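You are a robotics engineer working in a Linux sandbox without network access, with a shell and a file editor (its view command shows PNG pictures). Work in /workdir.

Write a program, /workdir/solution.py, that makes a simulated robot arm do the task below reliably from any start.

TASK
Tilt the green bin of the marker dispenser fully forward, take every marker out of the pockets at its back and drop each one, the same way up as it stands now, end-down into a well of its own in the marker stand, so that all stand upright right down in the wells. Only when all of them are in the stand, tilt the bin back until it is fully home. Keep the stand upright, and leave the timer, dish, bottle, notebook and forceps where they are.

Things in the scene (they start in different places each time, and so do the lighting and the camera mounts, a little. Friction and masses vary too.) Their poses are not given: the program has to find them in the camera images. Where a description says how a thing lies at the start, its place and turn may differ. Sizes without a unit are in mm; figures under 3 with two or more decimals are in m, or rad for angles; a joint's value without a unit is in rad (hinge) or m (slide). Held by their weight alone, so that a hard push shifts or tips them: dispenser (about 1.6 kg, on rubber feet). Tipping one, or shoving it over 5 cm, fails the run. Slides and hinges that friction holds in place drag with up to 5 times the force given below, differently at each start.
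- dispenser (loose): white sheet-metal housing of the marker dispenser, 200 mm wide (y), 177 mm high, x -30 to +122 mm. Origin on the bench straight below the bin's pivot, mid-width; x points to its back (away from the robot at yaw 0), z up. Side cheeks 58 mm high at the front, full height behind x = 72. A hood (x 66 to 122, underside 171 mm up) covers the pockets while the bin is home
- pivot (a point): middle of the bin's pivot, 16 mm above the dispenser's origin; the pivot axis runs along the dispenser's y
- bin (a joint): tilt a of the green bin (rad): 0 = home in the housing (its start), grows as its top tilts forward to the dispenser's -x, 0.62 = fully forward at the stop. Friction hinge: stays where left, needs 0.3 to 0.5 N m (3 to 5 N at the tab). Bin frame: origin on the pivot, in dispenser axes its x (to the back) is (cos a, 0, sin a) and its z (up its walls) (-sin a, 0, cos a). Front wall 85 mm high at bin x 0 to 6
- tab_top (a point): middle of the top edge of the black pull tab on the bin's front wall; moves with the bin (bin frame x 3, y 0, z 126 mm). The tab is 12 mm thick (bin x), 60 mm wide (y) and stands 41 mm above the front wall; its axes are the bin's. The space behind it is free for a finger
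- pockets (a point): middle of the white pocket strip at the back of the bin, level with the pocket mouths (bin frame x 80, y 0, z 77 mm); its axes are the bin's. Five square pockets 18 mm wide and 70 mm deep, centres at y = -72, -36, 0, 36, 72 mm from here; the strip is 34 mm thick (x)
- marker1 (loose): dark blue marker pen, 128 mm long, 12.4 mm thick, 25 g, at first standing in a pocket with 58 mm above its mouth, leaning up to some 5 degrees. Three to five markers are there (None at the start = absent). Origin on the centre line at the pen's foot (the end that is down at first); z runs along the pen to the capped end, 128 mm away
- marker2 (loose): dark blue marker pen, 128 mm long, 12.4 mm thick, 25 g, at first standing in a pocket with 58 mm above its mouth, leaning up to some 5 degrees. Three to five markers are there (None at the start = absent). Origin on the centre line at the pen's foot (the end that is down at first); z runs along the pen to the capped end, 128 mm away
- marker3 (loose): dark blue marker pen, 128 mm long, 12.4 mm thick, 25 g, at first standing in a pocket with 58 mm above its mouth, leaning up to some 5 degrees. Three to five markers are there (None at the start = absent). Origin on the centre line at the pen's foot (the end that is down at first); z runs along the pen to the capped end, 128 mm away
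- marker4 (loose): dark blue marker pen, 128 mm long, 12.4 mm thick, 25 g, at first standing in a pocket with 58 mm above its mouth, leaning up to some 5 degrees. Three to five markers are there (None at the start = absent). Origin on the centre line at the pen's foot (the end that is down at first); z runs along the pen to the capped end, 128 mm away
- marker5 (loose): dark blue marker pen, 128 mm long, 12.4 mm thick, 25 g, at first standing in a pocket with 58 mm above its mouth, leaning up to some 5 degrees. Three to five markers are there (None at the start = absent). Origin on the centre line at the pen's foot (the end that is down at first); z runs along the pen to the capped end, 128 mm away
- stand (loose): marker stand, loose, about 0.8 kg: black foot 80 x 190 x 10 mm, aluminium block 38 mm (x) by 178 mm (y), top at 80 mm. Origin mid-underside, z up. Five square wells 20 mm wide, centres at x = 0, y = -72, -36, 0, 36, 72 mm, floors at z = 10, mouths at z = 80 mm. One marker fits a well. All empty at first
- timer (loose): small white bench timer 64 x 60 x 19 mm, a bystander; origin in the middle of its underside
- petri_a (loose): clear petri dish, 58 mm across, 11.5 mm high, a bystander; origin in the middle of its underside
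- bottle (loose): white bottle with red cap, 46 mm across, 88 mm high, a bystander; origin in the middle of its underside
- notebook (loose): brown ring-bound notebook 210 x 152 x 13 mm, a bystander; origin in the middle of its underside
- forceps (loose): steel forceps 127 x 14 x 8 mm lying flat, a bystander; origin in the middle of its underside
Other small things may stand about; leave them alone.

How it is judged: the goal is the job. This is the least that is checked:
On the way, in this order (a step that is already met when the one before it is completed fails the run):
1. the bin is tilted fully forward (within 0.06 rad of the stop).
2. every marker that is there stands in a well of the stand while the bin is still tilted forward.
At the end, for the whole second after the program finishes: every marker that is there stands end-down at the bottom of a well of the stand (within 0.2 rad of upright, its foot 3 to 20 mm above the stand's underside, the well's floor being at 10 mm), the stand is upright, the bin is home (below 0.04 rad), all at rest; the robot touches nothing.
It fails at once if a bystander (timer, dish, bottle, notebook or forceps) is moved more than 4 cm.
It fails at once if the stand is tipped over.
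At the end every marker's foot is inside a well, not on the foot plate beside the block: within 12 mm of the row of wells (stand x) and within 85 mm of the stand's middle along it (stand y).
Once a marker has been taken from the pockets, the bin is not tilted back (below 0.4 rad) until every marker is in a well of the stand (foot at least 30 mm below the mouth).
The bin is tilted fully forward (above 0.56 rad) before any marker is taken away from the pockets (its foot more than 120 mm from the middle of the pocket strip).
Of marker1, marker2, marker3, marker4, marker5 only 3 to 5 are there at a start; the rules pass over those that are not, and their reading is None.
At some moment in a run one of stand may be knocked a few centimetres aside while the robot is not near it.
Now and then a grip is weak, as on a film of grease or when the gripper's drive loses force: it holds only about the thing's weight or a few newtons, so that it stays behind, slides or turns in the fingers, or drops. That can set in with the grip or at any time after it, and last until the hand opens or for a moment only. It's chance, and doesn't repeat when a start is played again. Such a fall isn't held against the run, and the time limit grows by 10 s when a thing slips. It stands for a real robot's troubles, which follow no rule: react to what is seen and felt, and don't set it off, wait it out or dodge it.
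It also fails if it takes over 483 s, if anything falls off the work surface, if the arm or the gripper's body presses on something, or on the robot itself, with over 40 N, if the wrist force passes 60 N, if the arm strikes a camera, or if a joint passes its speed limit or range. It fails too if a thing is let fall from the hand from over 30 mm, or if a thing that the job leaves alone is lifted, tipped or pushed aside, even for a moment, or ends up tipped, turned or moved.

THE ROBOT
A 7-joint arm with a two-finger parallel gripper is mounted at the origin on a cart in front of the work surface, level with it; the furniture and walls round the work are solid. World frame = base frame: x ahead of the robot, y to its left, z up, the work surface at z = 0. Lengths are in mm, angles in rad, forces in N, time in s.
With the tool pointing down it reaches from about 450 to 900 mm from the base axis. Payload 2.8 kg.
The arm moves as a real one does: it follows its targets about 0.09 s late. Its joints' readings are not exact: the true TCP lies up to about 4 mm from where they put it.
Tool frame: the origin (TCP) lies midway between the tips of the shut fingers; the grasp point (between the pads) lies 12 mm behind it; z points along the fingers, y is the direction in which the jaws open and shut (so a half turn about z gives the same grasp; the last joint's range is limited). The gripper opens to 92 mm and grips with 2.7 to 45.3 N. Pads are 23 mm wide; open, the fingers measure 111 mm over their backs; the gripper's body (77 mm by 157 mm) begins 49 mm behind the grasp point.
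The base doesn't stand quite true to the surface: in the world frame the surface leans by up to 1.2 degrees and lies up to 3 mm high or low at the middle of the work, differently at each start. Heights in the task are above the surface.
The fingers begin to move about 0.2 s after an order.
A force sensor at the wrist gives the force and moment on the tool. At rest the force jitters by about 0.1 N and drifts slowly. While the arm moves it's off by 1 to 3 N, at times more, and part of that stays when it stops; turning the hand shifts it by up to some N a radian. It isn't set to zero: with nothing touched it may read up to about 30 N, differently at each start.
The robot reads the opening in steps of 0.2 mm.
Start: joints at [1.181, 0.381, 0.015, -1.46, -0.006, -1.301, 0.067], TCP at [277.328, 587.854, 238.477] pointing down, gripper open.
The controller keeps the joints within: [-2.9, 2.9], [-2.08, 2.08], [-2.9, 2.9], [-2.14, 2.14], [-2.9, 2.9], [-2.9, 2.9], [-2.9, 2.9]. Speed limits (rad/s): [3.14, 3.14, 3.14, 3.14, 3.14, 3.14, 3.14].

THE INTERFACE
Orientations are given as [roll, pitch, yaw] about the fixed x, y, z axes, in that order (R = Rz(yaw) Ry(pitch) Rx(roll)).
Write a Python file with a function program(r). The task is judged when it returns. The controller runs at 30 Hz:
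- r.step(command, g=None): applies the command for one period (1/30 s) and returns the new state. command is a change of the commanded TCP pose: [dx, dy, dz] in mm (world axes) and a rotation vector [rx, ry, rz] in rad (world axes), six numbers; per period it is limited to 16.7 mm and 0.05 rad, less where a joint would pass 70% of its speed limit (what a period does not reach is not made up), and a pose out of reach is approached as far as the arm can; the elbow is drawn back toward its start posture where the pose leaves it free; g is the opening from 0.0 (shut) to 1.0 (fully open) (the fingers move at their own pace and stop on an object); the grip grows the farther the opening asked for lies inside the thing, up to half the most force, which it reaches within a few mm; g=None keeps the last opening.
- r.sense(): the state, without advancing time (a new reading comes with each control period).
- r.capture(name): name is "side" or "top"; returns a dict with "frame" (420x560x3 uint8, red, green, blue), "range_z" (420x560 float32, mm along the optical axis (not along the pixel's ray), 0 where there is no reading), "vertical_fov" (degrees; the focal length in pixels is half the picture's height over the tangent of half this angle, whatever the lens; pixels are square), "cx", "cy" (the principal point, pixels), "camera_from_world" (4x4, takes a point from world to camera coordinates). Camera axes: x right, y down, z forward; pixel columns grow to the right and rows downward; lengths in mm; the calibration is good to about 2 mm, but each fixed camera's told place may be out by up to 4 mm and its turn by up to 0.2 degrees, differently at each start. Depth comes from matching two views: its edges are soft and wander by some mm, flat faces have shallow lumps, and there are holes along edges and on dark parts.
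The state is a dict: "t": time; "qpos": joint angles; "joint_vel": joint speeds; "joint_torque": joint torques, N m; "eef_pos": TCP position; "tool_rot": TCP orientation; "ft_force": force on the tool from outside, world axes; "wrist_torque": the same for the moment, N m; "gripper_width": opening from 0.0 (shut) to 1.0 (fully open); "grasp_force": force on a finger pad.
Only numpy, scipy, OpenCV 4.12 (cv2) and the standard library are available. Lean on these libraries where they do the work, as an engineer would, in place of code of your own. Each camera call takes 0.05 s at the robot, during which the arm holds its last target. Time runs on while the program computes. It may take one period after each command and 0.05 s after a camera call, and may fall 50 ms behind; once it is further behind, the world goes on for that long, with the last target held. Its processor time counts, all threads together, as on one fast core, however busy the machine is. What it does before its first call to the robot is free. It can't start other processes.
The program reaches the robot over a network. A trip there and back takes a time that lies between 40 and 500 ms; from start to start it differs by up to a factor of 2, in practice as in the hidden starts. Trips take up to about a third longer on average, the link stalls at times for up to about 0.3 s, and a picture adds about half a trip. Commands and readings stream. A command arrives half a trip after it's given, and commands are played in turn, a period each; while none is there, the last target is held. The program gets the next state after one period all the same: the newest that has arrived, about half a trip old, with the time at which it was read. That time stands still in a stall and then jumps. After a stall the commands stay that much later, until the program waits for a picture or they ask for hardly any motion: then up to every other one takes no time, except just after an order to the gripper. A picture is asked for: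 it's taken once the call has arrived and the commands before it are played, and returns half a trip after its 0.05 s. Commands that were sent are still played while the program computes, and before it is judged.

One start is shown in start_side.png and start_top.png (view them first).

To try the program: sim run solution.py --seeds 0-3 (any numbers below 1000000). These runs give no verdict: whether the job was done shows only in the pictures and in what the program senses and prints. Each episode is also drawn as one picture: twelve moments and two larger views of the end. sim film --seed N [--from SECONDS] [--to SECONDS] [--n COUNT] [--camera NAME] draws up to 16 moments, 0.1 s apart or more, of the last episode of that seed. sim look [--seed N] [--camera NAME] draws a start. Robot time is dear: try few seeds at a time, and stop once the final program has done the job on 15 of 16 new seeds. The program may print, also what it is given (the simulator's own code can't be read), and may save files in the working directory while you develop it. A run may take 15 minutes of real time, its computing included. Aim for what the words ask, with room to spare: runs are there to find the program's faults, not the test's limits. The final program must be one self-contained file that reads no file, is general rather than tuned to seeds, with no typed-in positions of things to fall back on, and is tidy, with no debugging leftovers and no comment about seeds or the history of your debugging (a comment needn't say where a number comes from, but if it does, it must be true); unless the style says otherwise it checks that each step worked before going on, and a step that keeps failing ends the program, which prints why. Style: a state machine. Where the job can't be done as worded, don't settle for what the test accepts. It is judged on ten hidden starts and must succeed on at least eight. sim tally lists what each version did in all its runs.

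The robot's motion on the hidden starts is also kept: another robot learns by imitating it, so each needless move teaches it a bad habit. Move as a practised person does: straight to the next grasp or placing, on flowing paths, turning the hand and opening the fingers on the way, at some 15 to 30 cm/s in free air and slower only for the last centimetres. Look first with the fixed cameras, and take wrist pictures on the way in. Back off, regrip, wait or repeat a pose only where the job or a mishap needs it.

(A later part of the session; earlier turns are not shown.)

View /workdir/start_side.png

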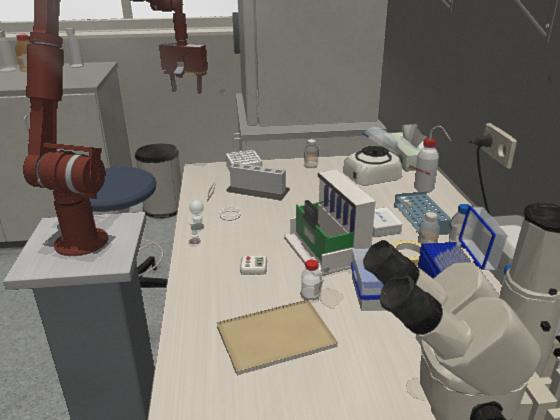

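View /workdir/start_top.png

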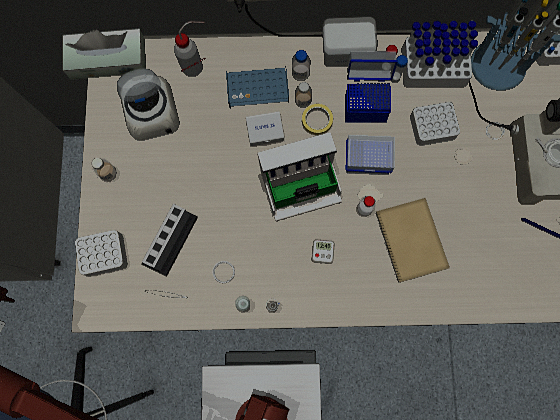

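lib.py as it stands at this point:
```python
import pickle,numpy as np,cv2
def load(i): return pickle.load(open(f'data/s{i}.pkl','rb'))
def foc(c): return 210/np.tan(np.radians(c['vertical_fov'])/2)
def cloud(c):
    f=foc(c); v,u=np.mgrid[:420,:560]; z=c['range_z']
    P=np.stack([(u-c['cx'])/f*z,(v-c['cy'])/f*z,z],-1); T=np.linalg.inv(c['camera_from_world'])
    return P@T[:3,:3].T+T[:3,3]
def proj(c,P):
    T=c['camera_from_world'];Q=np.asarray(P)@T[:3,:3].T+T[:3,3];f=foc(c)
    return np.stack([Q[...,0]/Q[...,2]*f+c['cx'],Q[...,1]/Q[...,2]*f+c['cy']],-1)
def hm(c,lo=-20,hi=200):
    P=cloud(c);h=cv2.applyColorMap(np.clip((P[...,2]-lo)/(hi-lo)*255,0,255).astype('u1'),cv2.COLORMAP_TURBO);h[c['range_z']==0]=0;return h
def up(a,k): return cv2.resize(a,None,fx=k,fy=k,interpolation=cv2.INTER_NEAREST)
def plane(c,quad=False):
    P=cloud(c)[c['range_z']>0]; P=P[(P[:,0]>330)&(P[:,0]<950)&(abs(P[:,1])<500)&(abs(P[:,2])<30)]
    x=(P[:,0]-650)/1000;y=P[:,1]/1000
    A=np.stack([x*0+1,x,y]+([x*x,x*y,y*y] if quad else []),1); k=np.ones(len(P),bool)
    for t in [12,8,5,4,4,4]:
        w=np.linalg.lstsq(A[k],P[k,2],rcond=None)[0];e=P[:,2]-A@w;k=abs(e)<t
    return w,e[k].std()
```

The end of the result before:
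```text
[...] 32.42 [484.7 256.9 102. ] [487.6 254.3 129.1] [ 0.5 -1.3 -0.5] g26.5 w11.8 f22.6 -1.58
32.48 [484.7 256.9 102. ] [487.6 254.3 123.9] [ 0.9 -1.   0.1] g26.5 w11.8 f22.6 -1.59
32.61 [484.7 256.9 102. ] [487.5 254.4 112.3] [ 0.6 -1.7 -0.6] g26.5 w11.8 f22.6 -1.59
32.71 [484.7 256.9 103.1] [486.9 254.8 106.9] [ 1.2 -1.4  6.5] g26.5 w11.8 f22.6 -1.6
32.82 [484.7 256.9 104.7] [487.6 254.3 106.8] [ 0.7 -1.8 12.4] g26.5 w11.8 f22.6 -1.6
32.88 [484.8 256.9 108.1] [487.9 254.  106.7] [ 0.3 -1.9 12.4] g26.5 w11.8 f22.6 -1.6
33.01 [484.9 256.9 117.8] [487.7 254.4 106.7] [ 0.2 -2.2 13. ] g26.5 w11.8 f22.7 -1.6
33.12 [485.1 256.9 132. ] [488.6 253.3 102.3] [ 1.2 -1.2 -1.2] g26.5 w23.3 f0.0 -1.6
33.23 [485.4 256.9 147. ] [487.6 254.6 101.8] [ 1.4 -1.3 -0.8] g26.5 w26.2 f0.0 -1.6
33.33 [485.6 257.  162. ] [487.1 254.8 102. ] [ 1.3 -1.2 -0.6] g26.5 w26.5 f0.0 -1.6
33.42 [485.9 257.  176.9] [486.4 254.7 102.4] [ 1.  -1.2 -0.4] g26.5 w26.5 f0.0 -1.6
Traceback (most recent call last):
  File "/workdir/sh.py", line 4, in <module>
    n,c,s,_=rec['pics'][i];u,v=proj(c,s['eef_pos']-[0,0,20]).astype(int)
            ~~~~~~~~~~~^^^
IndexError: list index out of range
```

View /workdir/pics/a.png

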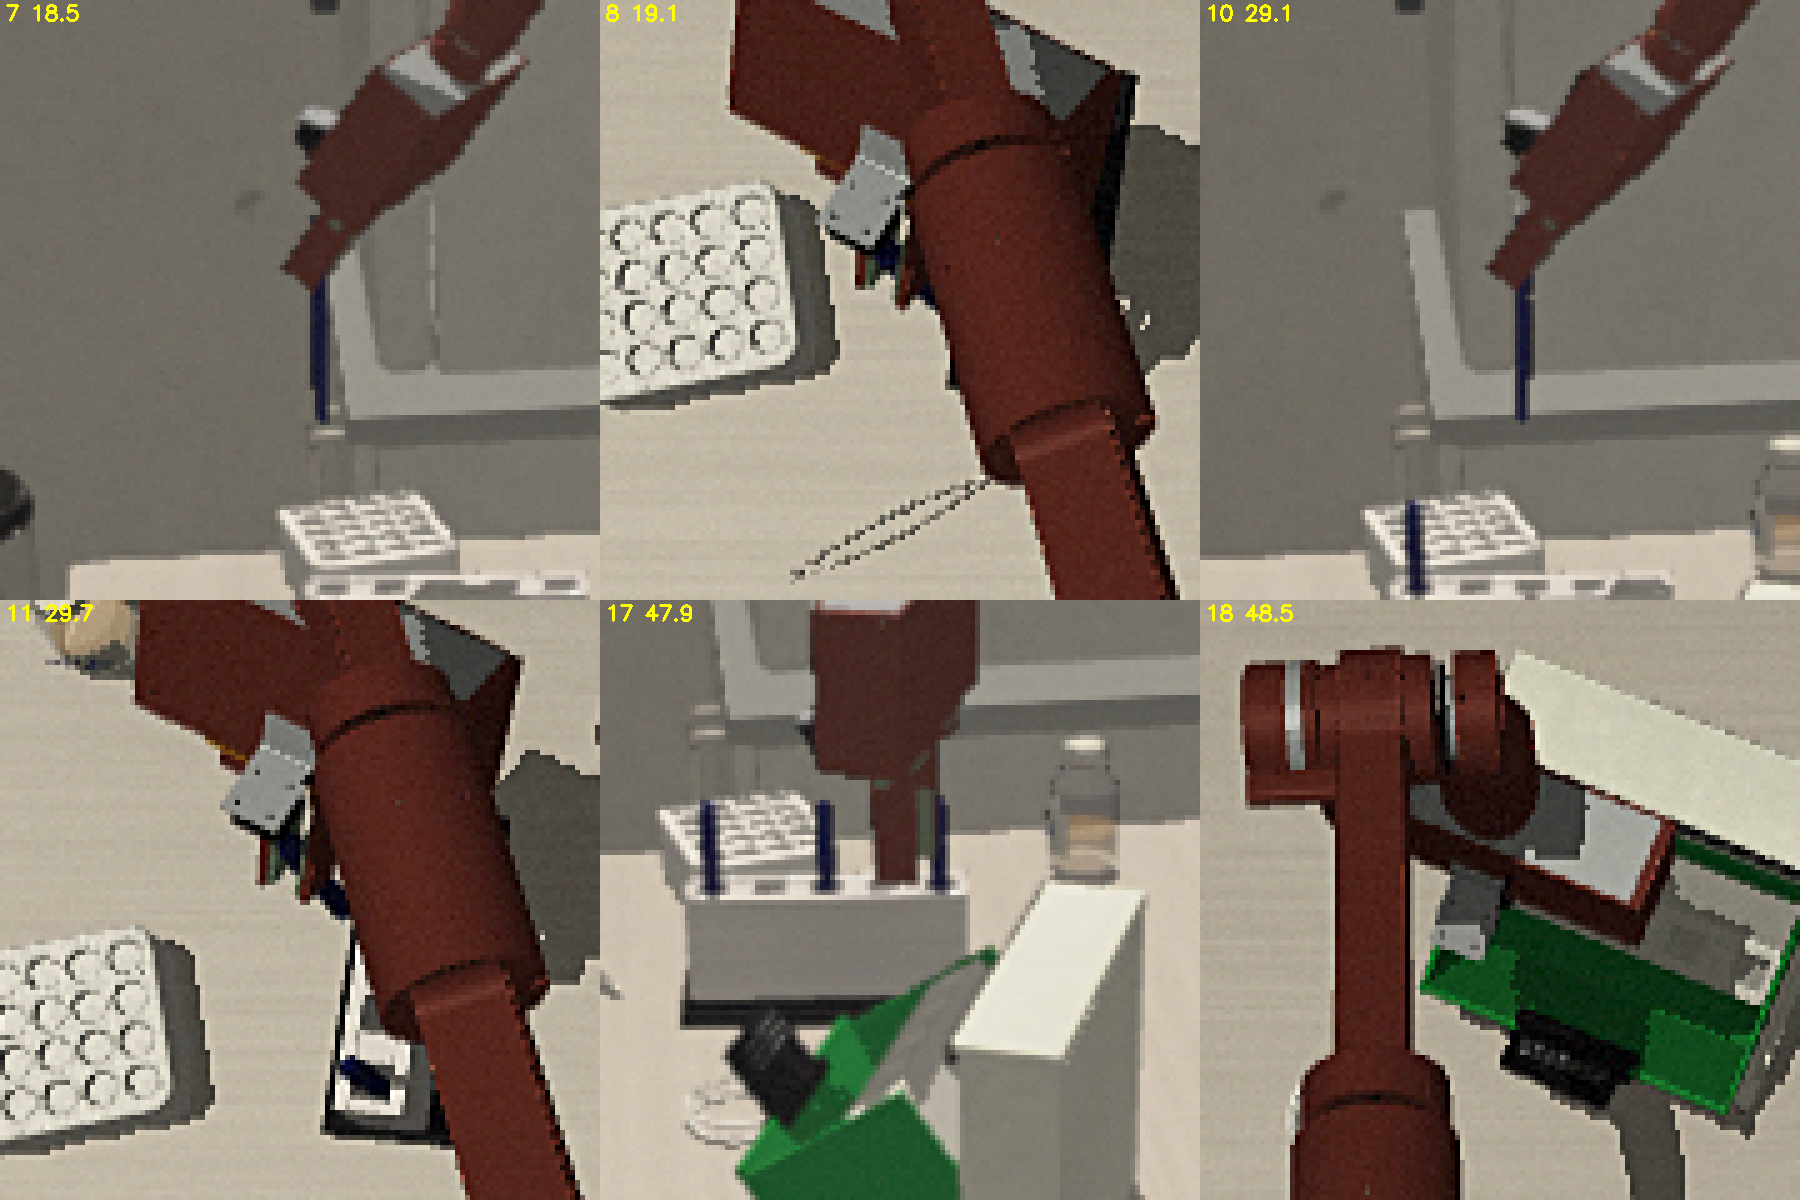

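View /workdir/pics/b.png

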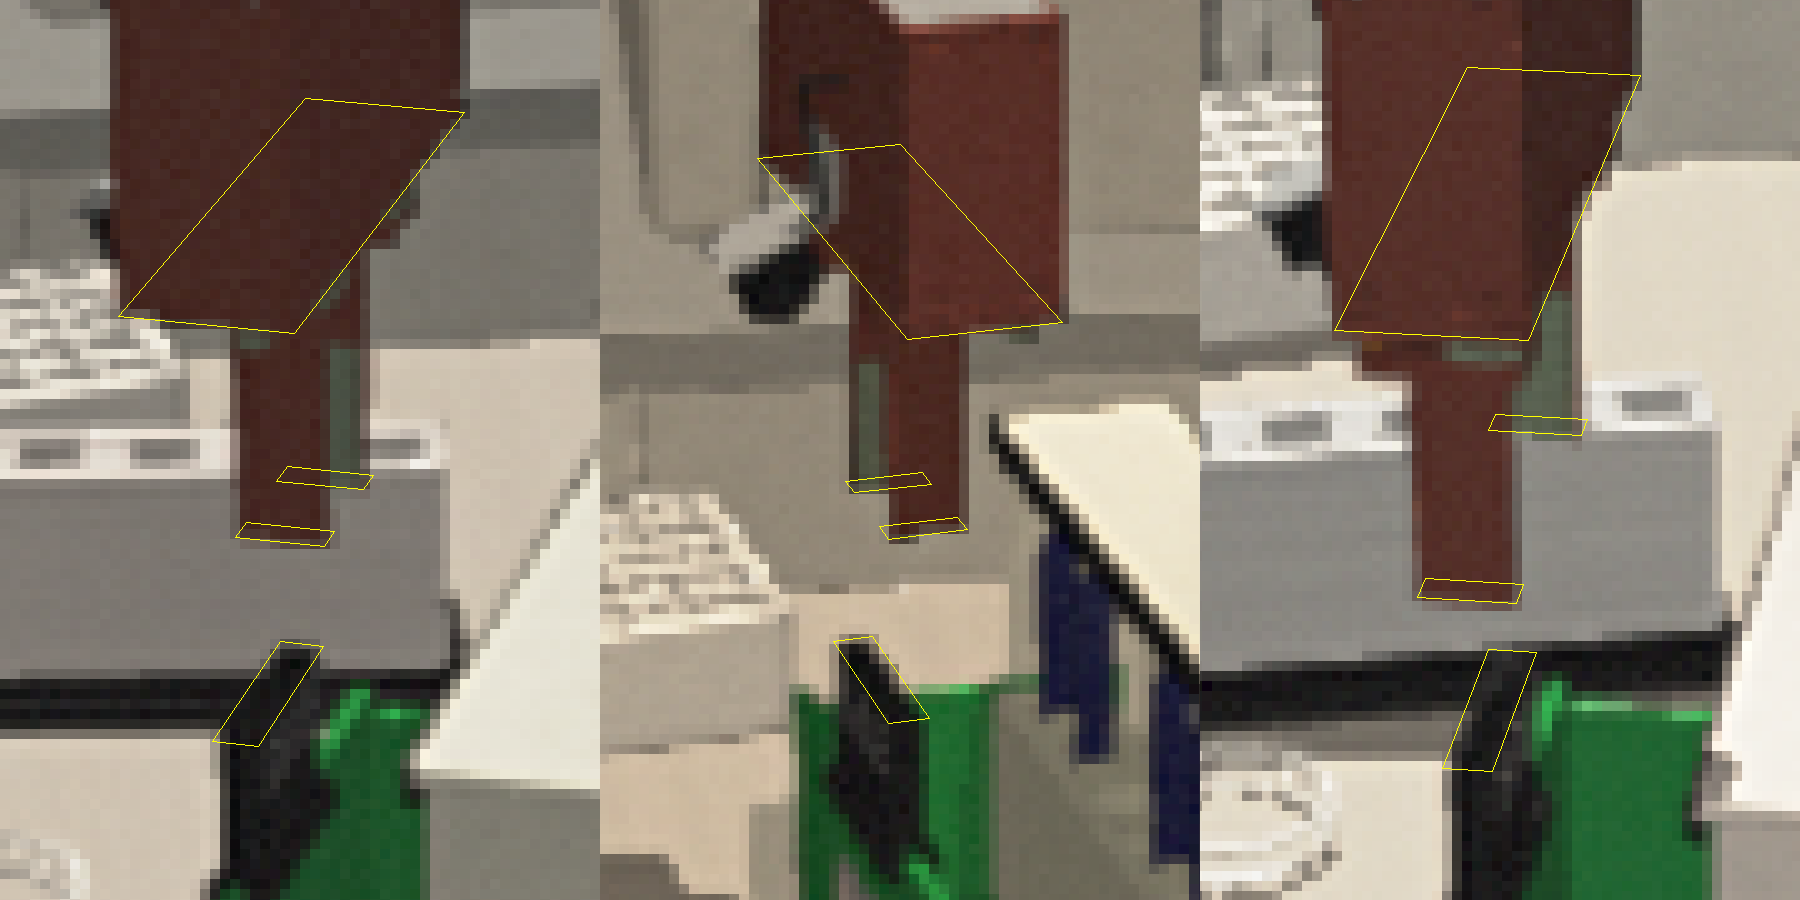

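```bash
cd /workdir; cat > rp.py <<'E'
# offline: rebuild pictures from a record
from full import *
import pickle,sys
from lib import up
np.set_printoptions(precision=2,suppress=True,linewidth=220)
def pics(f):
    rec=pickle.load(open(f'data/r{f}.pkl','rb'));return [Picture(n,c,s['qpos']) for n,c,s,i in rec['pics']],rec
E
cat > t6.py <<'E'
from rp import *
ims=[]
for f,ks in[(1706,[7,10,15]),(1708,[7,10,13,16])]:
  P,rec=pics(f);sc=Scene();sc.survey(P[1]);sc.fit(P[:2],['dispenser','stand'],5);sc.fit(P[2:4],['dispenser','hand'],5)
  for k in ks:
    p=P[k];sc.fit(P[k:k+2],['hand'],4);u,v=np.int32(sc.project(p,sc.frame('hand',p)[:3,3])[0])
    c=p.colour[v-15:v+42,u-8:u+13];ims.append(cv2.resize(up(np.uint8(c[...,::-1]),12),(252,684)))
    if k==10: print(np.int32(c[20:,7:16,1]).T);print(np.int32(blueness(c[20:,7:16])).T)
cv2.imwrite('pics/a.png',cv2.convertScaleAbs(np.hstack(ims),alpha=1.5))
E
python3 t6.py
```

View /workdir/pics/a.png

```text
[[118 113 114 115 113 114 116 115 113 113 113 116 115 113 110 106 139 152 152 150 153 149 151 153 154  95  89  93  90  89  93 107 114 114 113 110 116]
 [117 119 117 116 117 117 115 117 116 115 113 116 117 116 110 105 142 154 155 153 155 154 154 155 154  93  91  92  93  91  97 115 116 114 114 114 115]
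 [106 107 108 108 111 110 110 108 109 108 111 109 110 109 106 120 147 147 146 148 145 146 145 148 143  89  90  94  91  92  95 116 115 115 117 114 114]
 [ 42  38  38  39  38  38  40  39  41  40  35  39  42  41  33  45  46  47  48  44  45  47  45  47  46  47  86  93  94  91  96 115 116 114 114 114 112]
 [ 25  27  21  18  18  18  24  22  21  19  20  20  19  16  23  29  18  18  19  22  13  20  21  21  21  25  61  92  89  90  95 116 112 112 114 115 115]
 [ 28  58  29  26  24  23  27  23  23  24  23  27  19  18  26  28  22  42  79  77  77  78  77  79  70  55  89  95  91  89  95 114 116 112 113 115 115]
 [ 72 114  68  58  61  56  59  55  60  62  55  57  59  57  57  58  63  95 154 159 157 156 157 158 142  93  93  94  92  90  98 113 115 115 115 115 114]
 [118 122 117 120 121 121 120 118 118 118 120 118 121 118 120 118 128 154 156 155 154 155 153 155 138  88  91  91  93  94  98 114 117 111 114 112 115]
 [117 114 116 117 118 118 119 117 118 119 118 116 117 118 116 117 126 153 152 151 148 150 153 150 136  92  89  91  92  91  97 116 115 113 113 112 114]]
[[-12 -13 -11 -14 -12 -12 -12 -13 -13 -13 -14 -11 -14 -13 -15 -11 -11 -14 -13 -14 -13 -14 -14 -14 -12  -6  -8  -8  -7  -6  -7 -12 -12 -15 -13 -13 -11]
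 [-13 -12 -14 -13 -12 -11 -15 -13 -14 -14 -13 -14 -13 -15 -15 -13 -16 -14 -15 -16 -15 -15 -14 -14 -14  -7  -7  -8  -9 -11  -8 -13 -13 -12 -13 -12 -12]
 [-12 -12 -12 -12 -12 -12 -12 -14 -12 -12 -13 -14 -12 -13 -10 -12 -16 -14 -14 -15 -15 -15 -15 -16 -13  -7  -9  -8  -9  -8  -8 -14 -14 -11 -11 -14 -13]
 [ -1  15  17  20  16  17  18  17  16  16  16  15  16  17  17  12  12  12  11  13  10  12  12  14  15  19  -4  -9 -10  -8 -10 -13 -13 -12 -11 -14 -11]
 [ 28  27  33  32  33  32  30  32  30  33  29  33  34  35  31  26  31  30  30  25  30  28  27  25  30  25   6  -8 -10  -8  -8 -13 -15 -13 -11 -14 -12]
 [ 20   6  19  25  25  24  24  26  26  25  23  24  27  25  21  22  22  14  -2   0   1   1   0   0   4   5  -8 -10  -8  -9  -9 -14 -14 -14 -13 -10 -13]
 [ -9 -15  -5  -3  -4  -4  -6  -7  -4  -7  -7  -5  -5  -3  -2  -5  -6  -9 -16 -14 -16 -16 -15 -14 -14  -8 -10  -8  -8  -7  -9 -11 -11 -14 -11 -12 -13]
 [-13 -14 -14 -14 -15 -15 -14 -15 -15 -14 -14 -13 -14 -15 -15 -15 -16 -16 -14 -14 -14 -15 -14 -15 -12  -7  -8  -8 -10  -8 -10 -14 -13 -13 -12 -13 -12]
 [-12 -15 -13 -11 -13 -13 -14 -14 -13 -13 -13 -13 -13 -14 -15 -13 -11 -14 -14 -15 -13 -14 -13 -14 -15  -6  -7 -10  -7  -8 -10 -13 -13 -12 -14 -14 -11]]
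[[201 201 204 202 204 204 203 197 195 198 192 193 193 192 191 193 190 191 187 153 149 146 113 113 111  83  79  82  62  62  65 111 193 201 196 195 195]
 [192 197 190 193 195 197 190 156 154 146 115 115 109  84  78  78  65  61  60  50  50  50  37  37  34  25  29  22  23  22  28  78 167 199 198 196 195]
 [119 143  88  78  66  65  65  48  49  49  35  35  35  25  27  26  19  19  23  22  20  24  27  27  27  26  25  24  29  24  23  65 144 201 196 198 195]
 [ 36  47  24  24  22  17  23  22  19  18  22  27  24  28  26  28  23  28  26  22  27  22  27  25  28  29  30  30  33  34  42  73 152 199 198 196 197]
 [ 19  24  20  27  23  25  26  26  27  23  19  24  28  29  30  29  29  34  35  45  42  41  45  63  80  81  81  81 102 104 112 131 195 199 194 196 195]
 [ 20  29  28  28  29  24  29  31  28  39  43  43  60  63  81  82  83 103 105 114 119 116 115 143 166 166 165 169 200 203 199 196 196 196 195 195 195]
 [ 52  58  61  81  82  79  85 103 103 117 113 119 136 142 165 166 173 204 206 207 205 204 205 202 201 198 199 197 199 199 198 196 196 196 194 193 195]
 [121 135 141 163 165 167 172 202 206 206 203 201 201 201 203 202 201 203 201 203 200 202 202 198 201 198 198 198 194 194 195 193 195 194 192 193 194]
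 [204 201 198 198 199 200 201 202 200 201 200 200 200 199 198 199 197 197 197 196 196 198 200 199 198 197 199 197 197 196 195 194 195 196 195 194 195]]
[[-48 -47 -46 -49 -47 -47 -48 -45 -47 -46 -47 -47 -47 -46 -46 -46 -48 -51 -47 -34 -30 -31 -21 -17 -16  -8  -7  -5  -1  -1   8  -2 -47 -49 -46 -46 -46]
 [-47 -49 -48 -45 -46 -48 -49 -34 -32 -28 -19 -18 -16  -6  -5  -7  -5  -4  -2   7   5   8  17  16  20  29  28  32  32  41  40  27 -21 -48 -47 -47 -46]
 [-21 -29  -9  -5  -5  -3  -5   4   7   7  17  19  16  26  29  31  34  33  31  35  33  32  32  35  32  33  35  37  32  38  40  33   2 -46 -47 -46 -46]
 [ 16   8  26  28  29  32  29  32  31  32  29  31  35  32  35  34  37  35  36  37  37  38  34  36  31  31  34  30  27  27  29  25 -12 -49 -48 -46 -46]
 [ 34  31  31  30  32  32  30  31  30  30  34  35  35  33  31  34  32  28  26  22  20  22  20   7  -5  -4  -4  -6 -14 -15 -15 -13 -47 -48 -46 -46 -46]
 [ 26  28  28  27  26  29  24  20  23  16  16  13  11   8  -4  -4  -7 -16 -15 -13 -16 -18 -17 -24 -34 -37 -35 -39 -49 -50 -48 -47 -50 -46 -45 -44 -45]
 [ -5   8   5  -6  -8  -7  -9 -18 -19 -17 -19 -19 -23 -28 -36 -37 -40 -49 -50 -49 -51 -52 -49 -50 -50 -50 -53 -46 -47 -47 -46 -47 -45 -46 -46 -44 -44]
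 [-35 -25 -25 -35 -35 -36 -43 -51 -51 -49 -46 -50 -51 -50 -50 -49 -48 -46 -47 -46 -45 -47 -46 -47 -45 -46 -46 -47 -45 -47 -46 -47 -46 -43 -45 -45 -46]
 [-49 -49 -47 -48 -49 -49 -49 -46 -46 -45 -47 -47 -45 -45 -47 -46 -45 -47 -47 -45 -46 -43 -45 -43 -46 -45 -44 -45 -44 -47 -46 -45 -47 -45 -47 -46 -46]]
```

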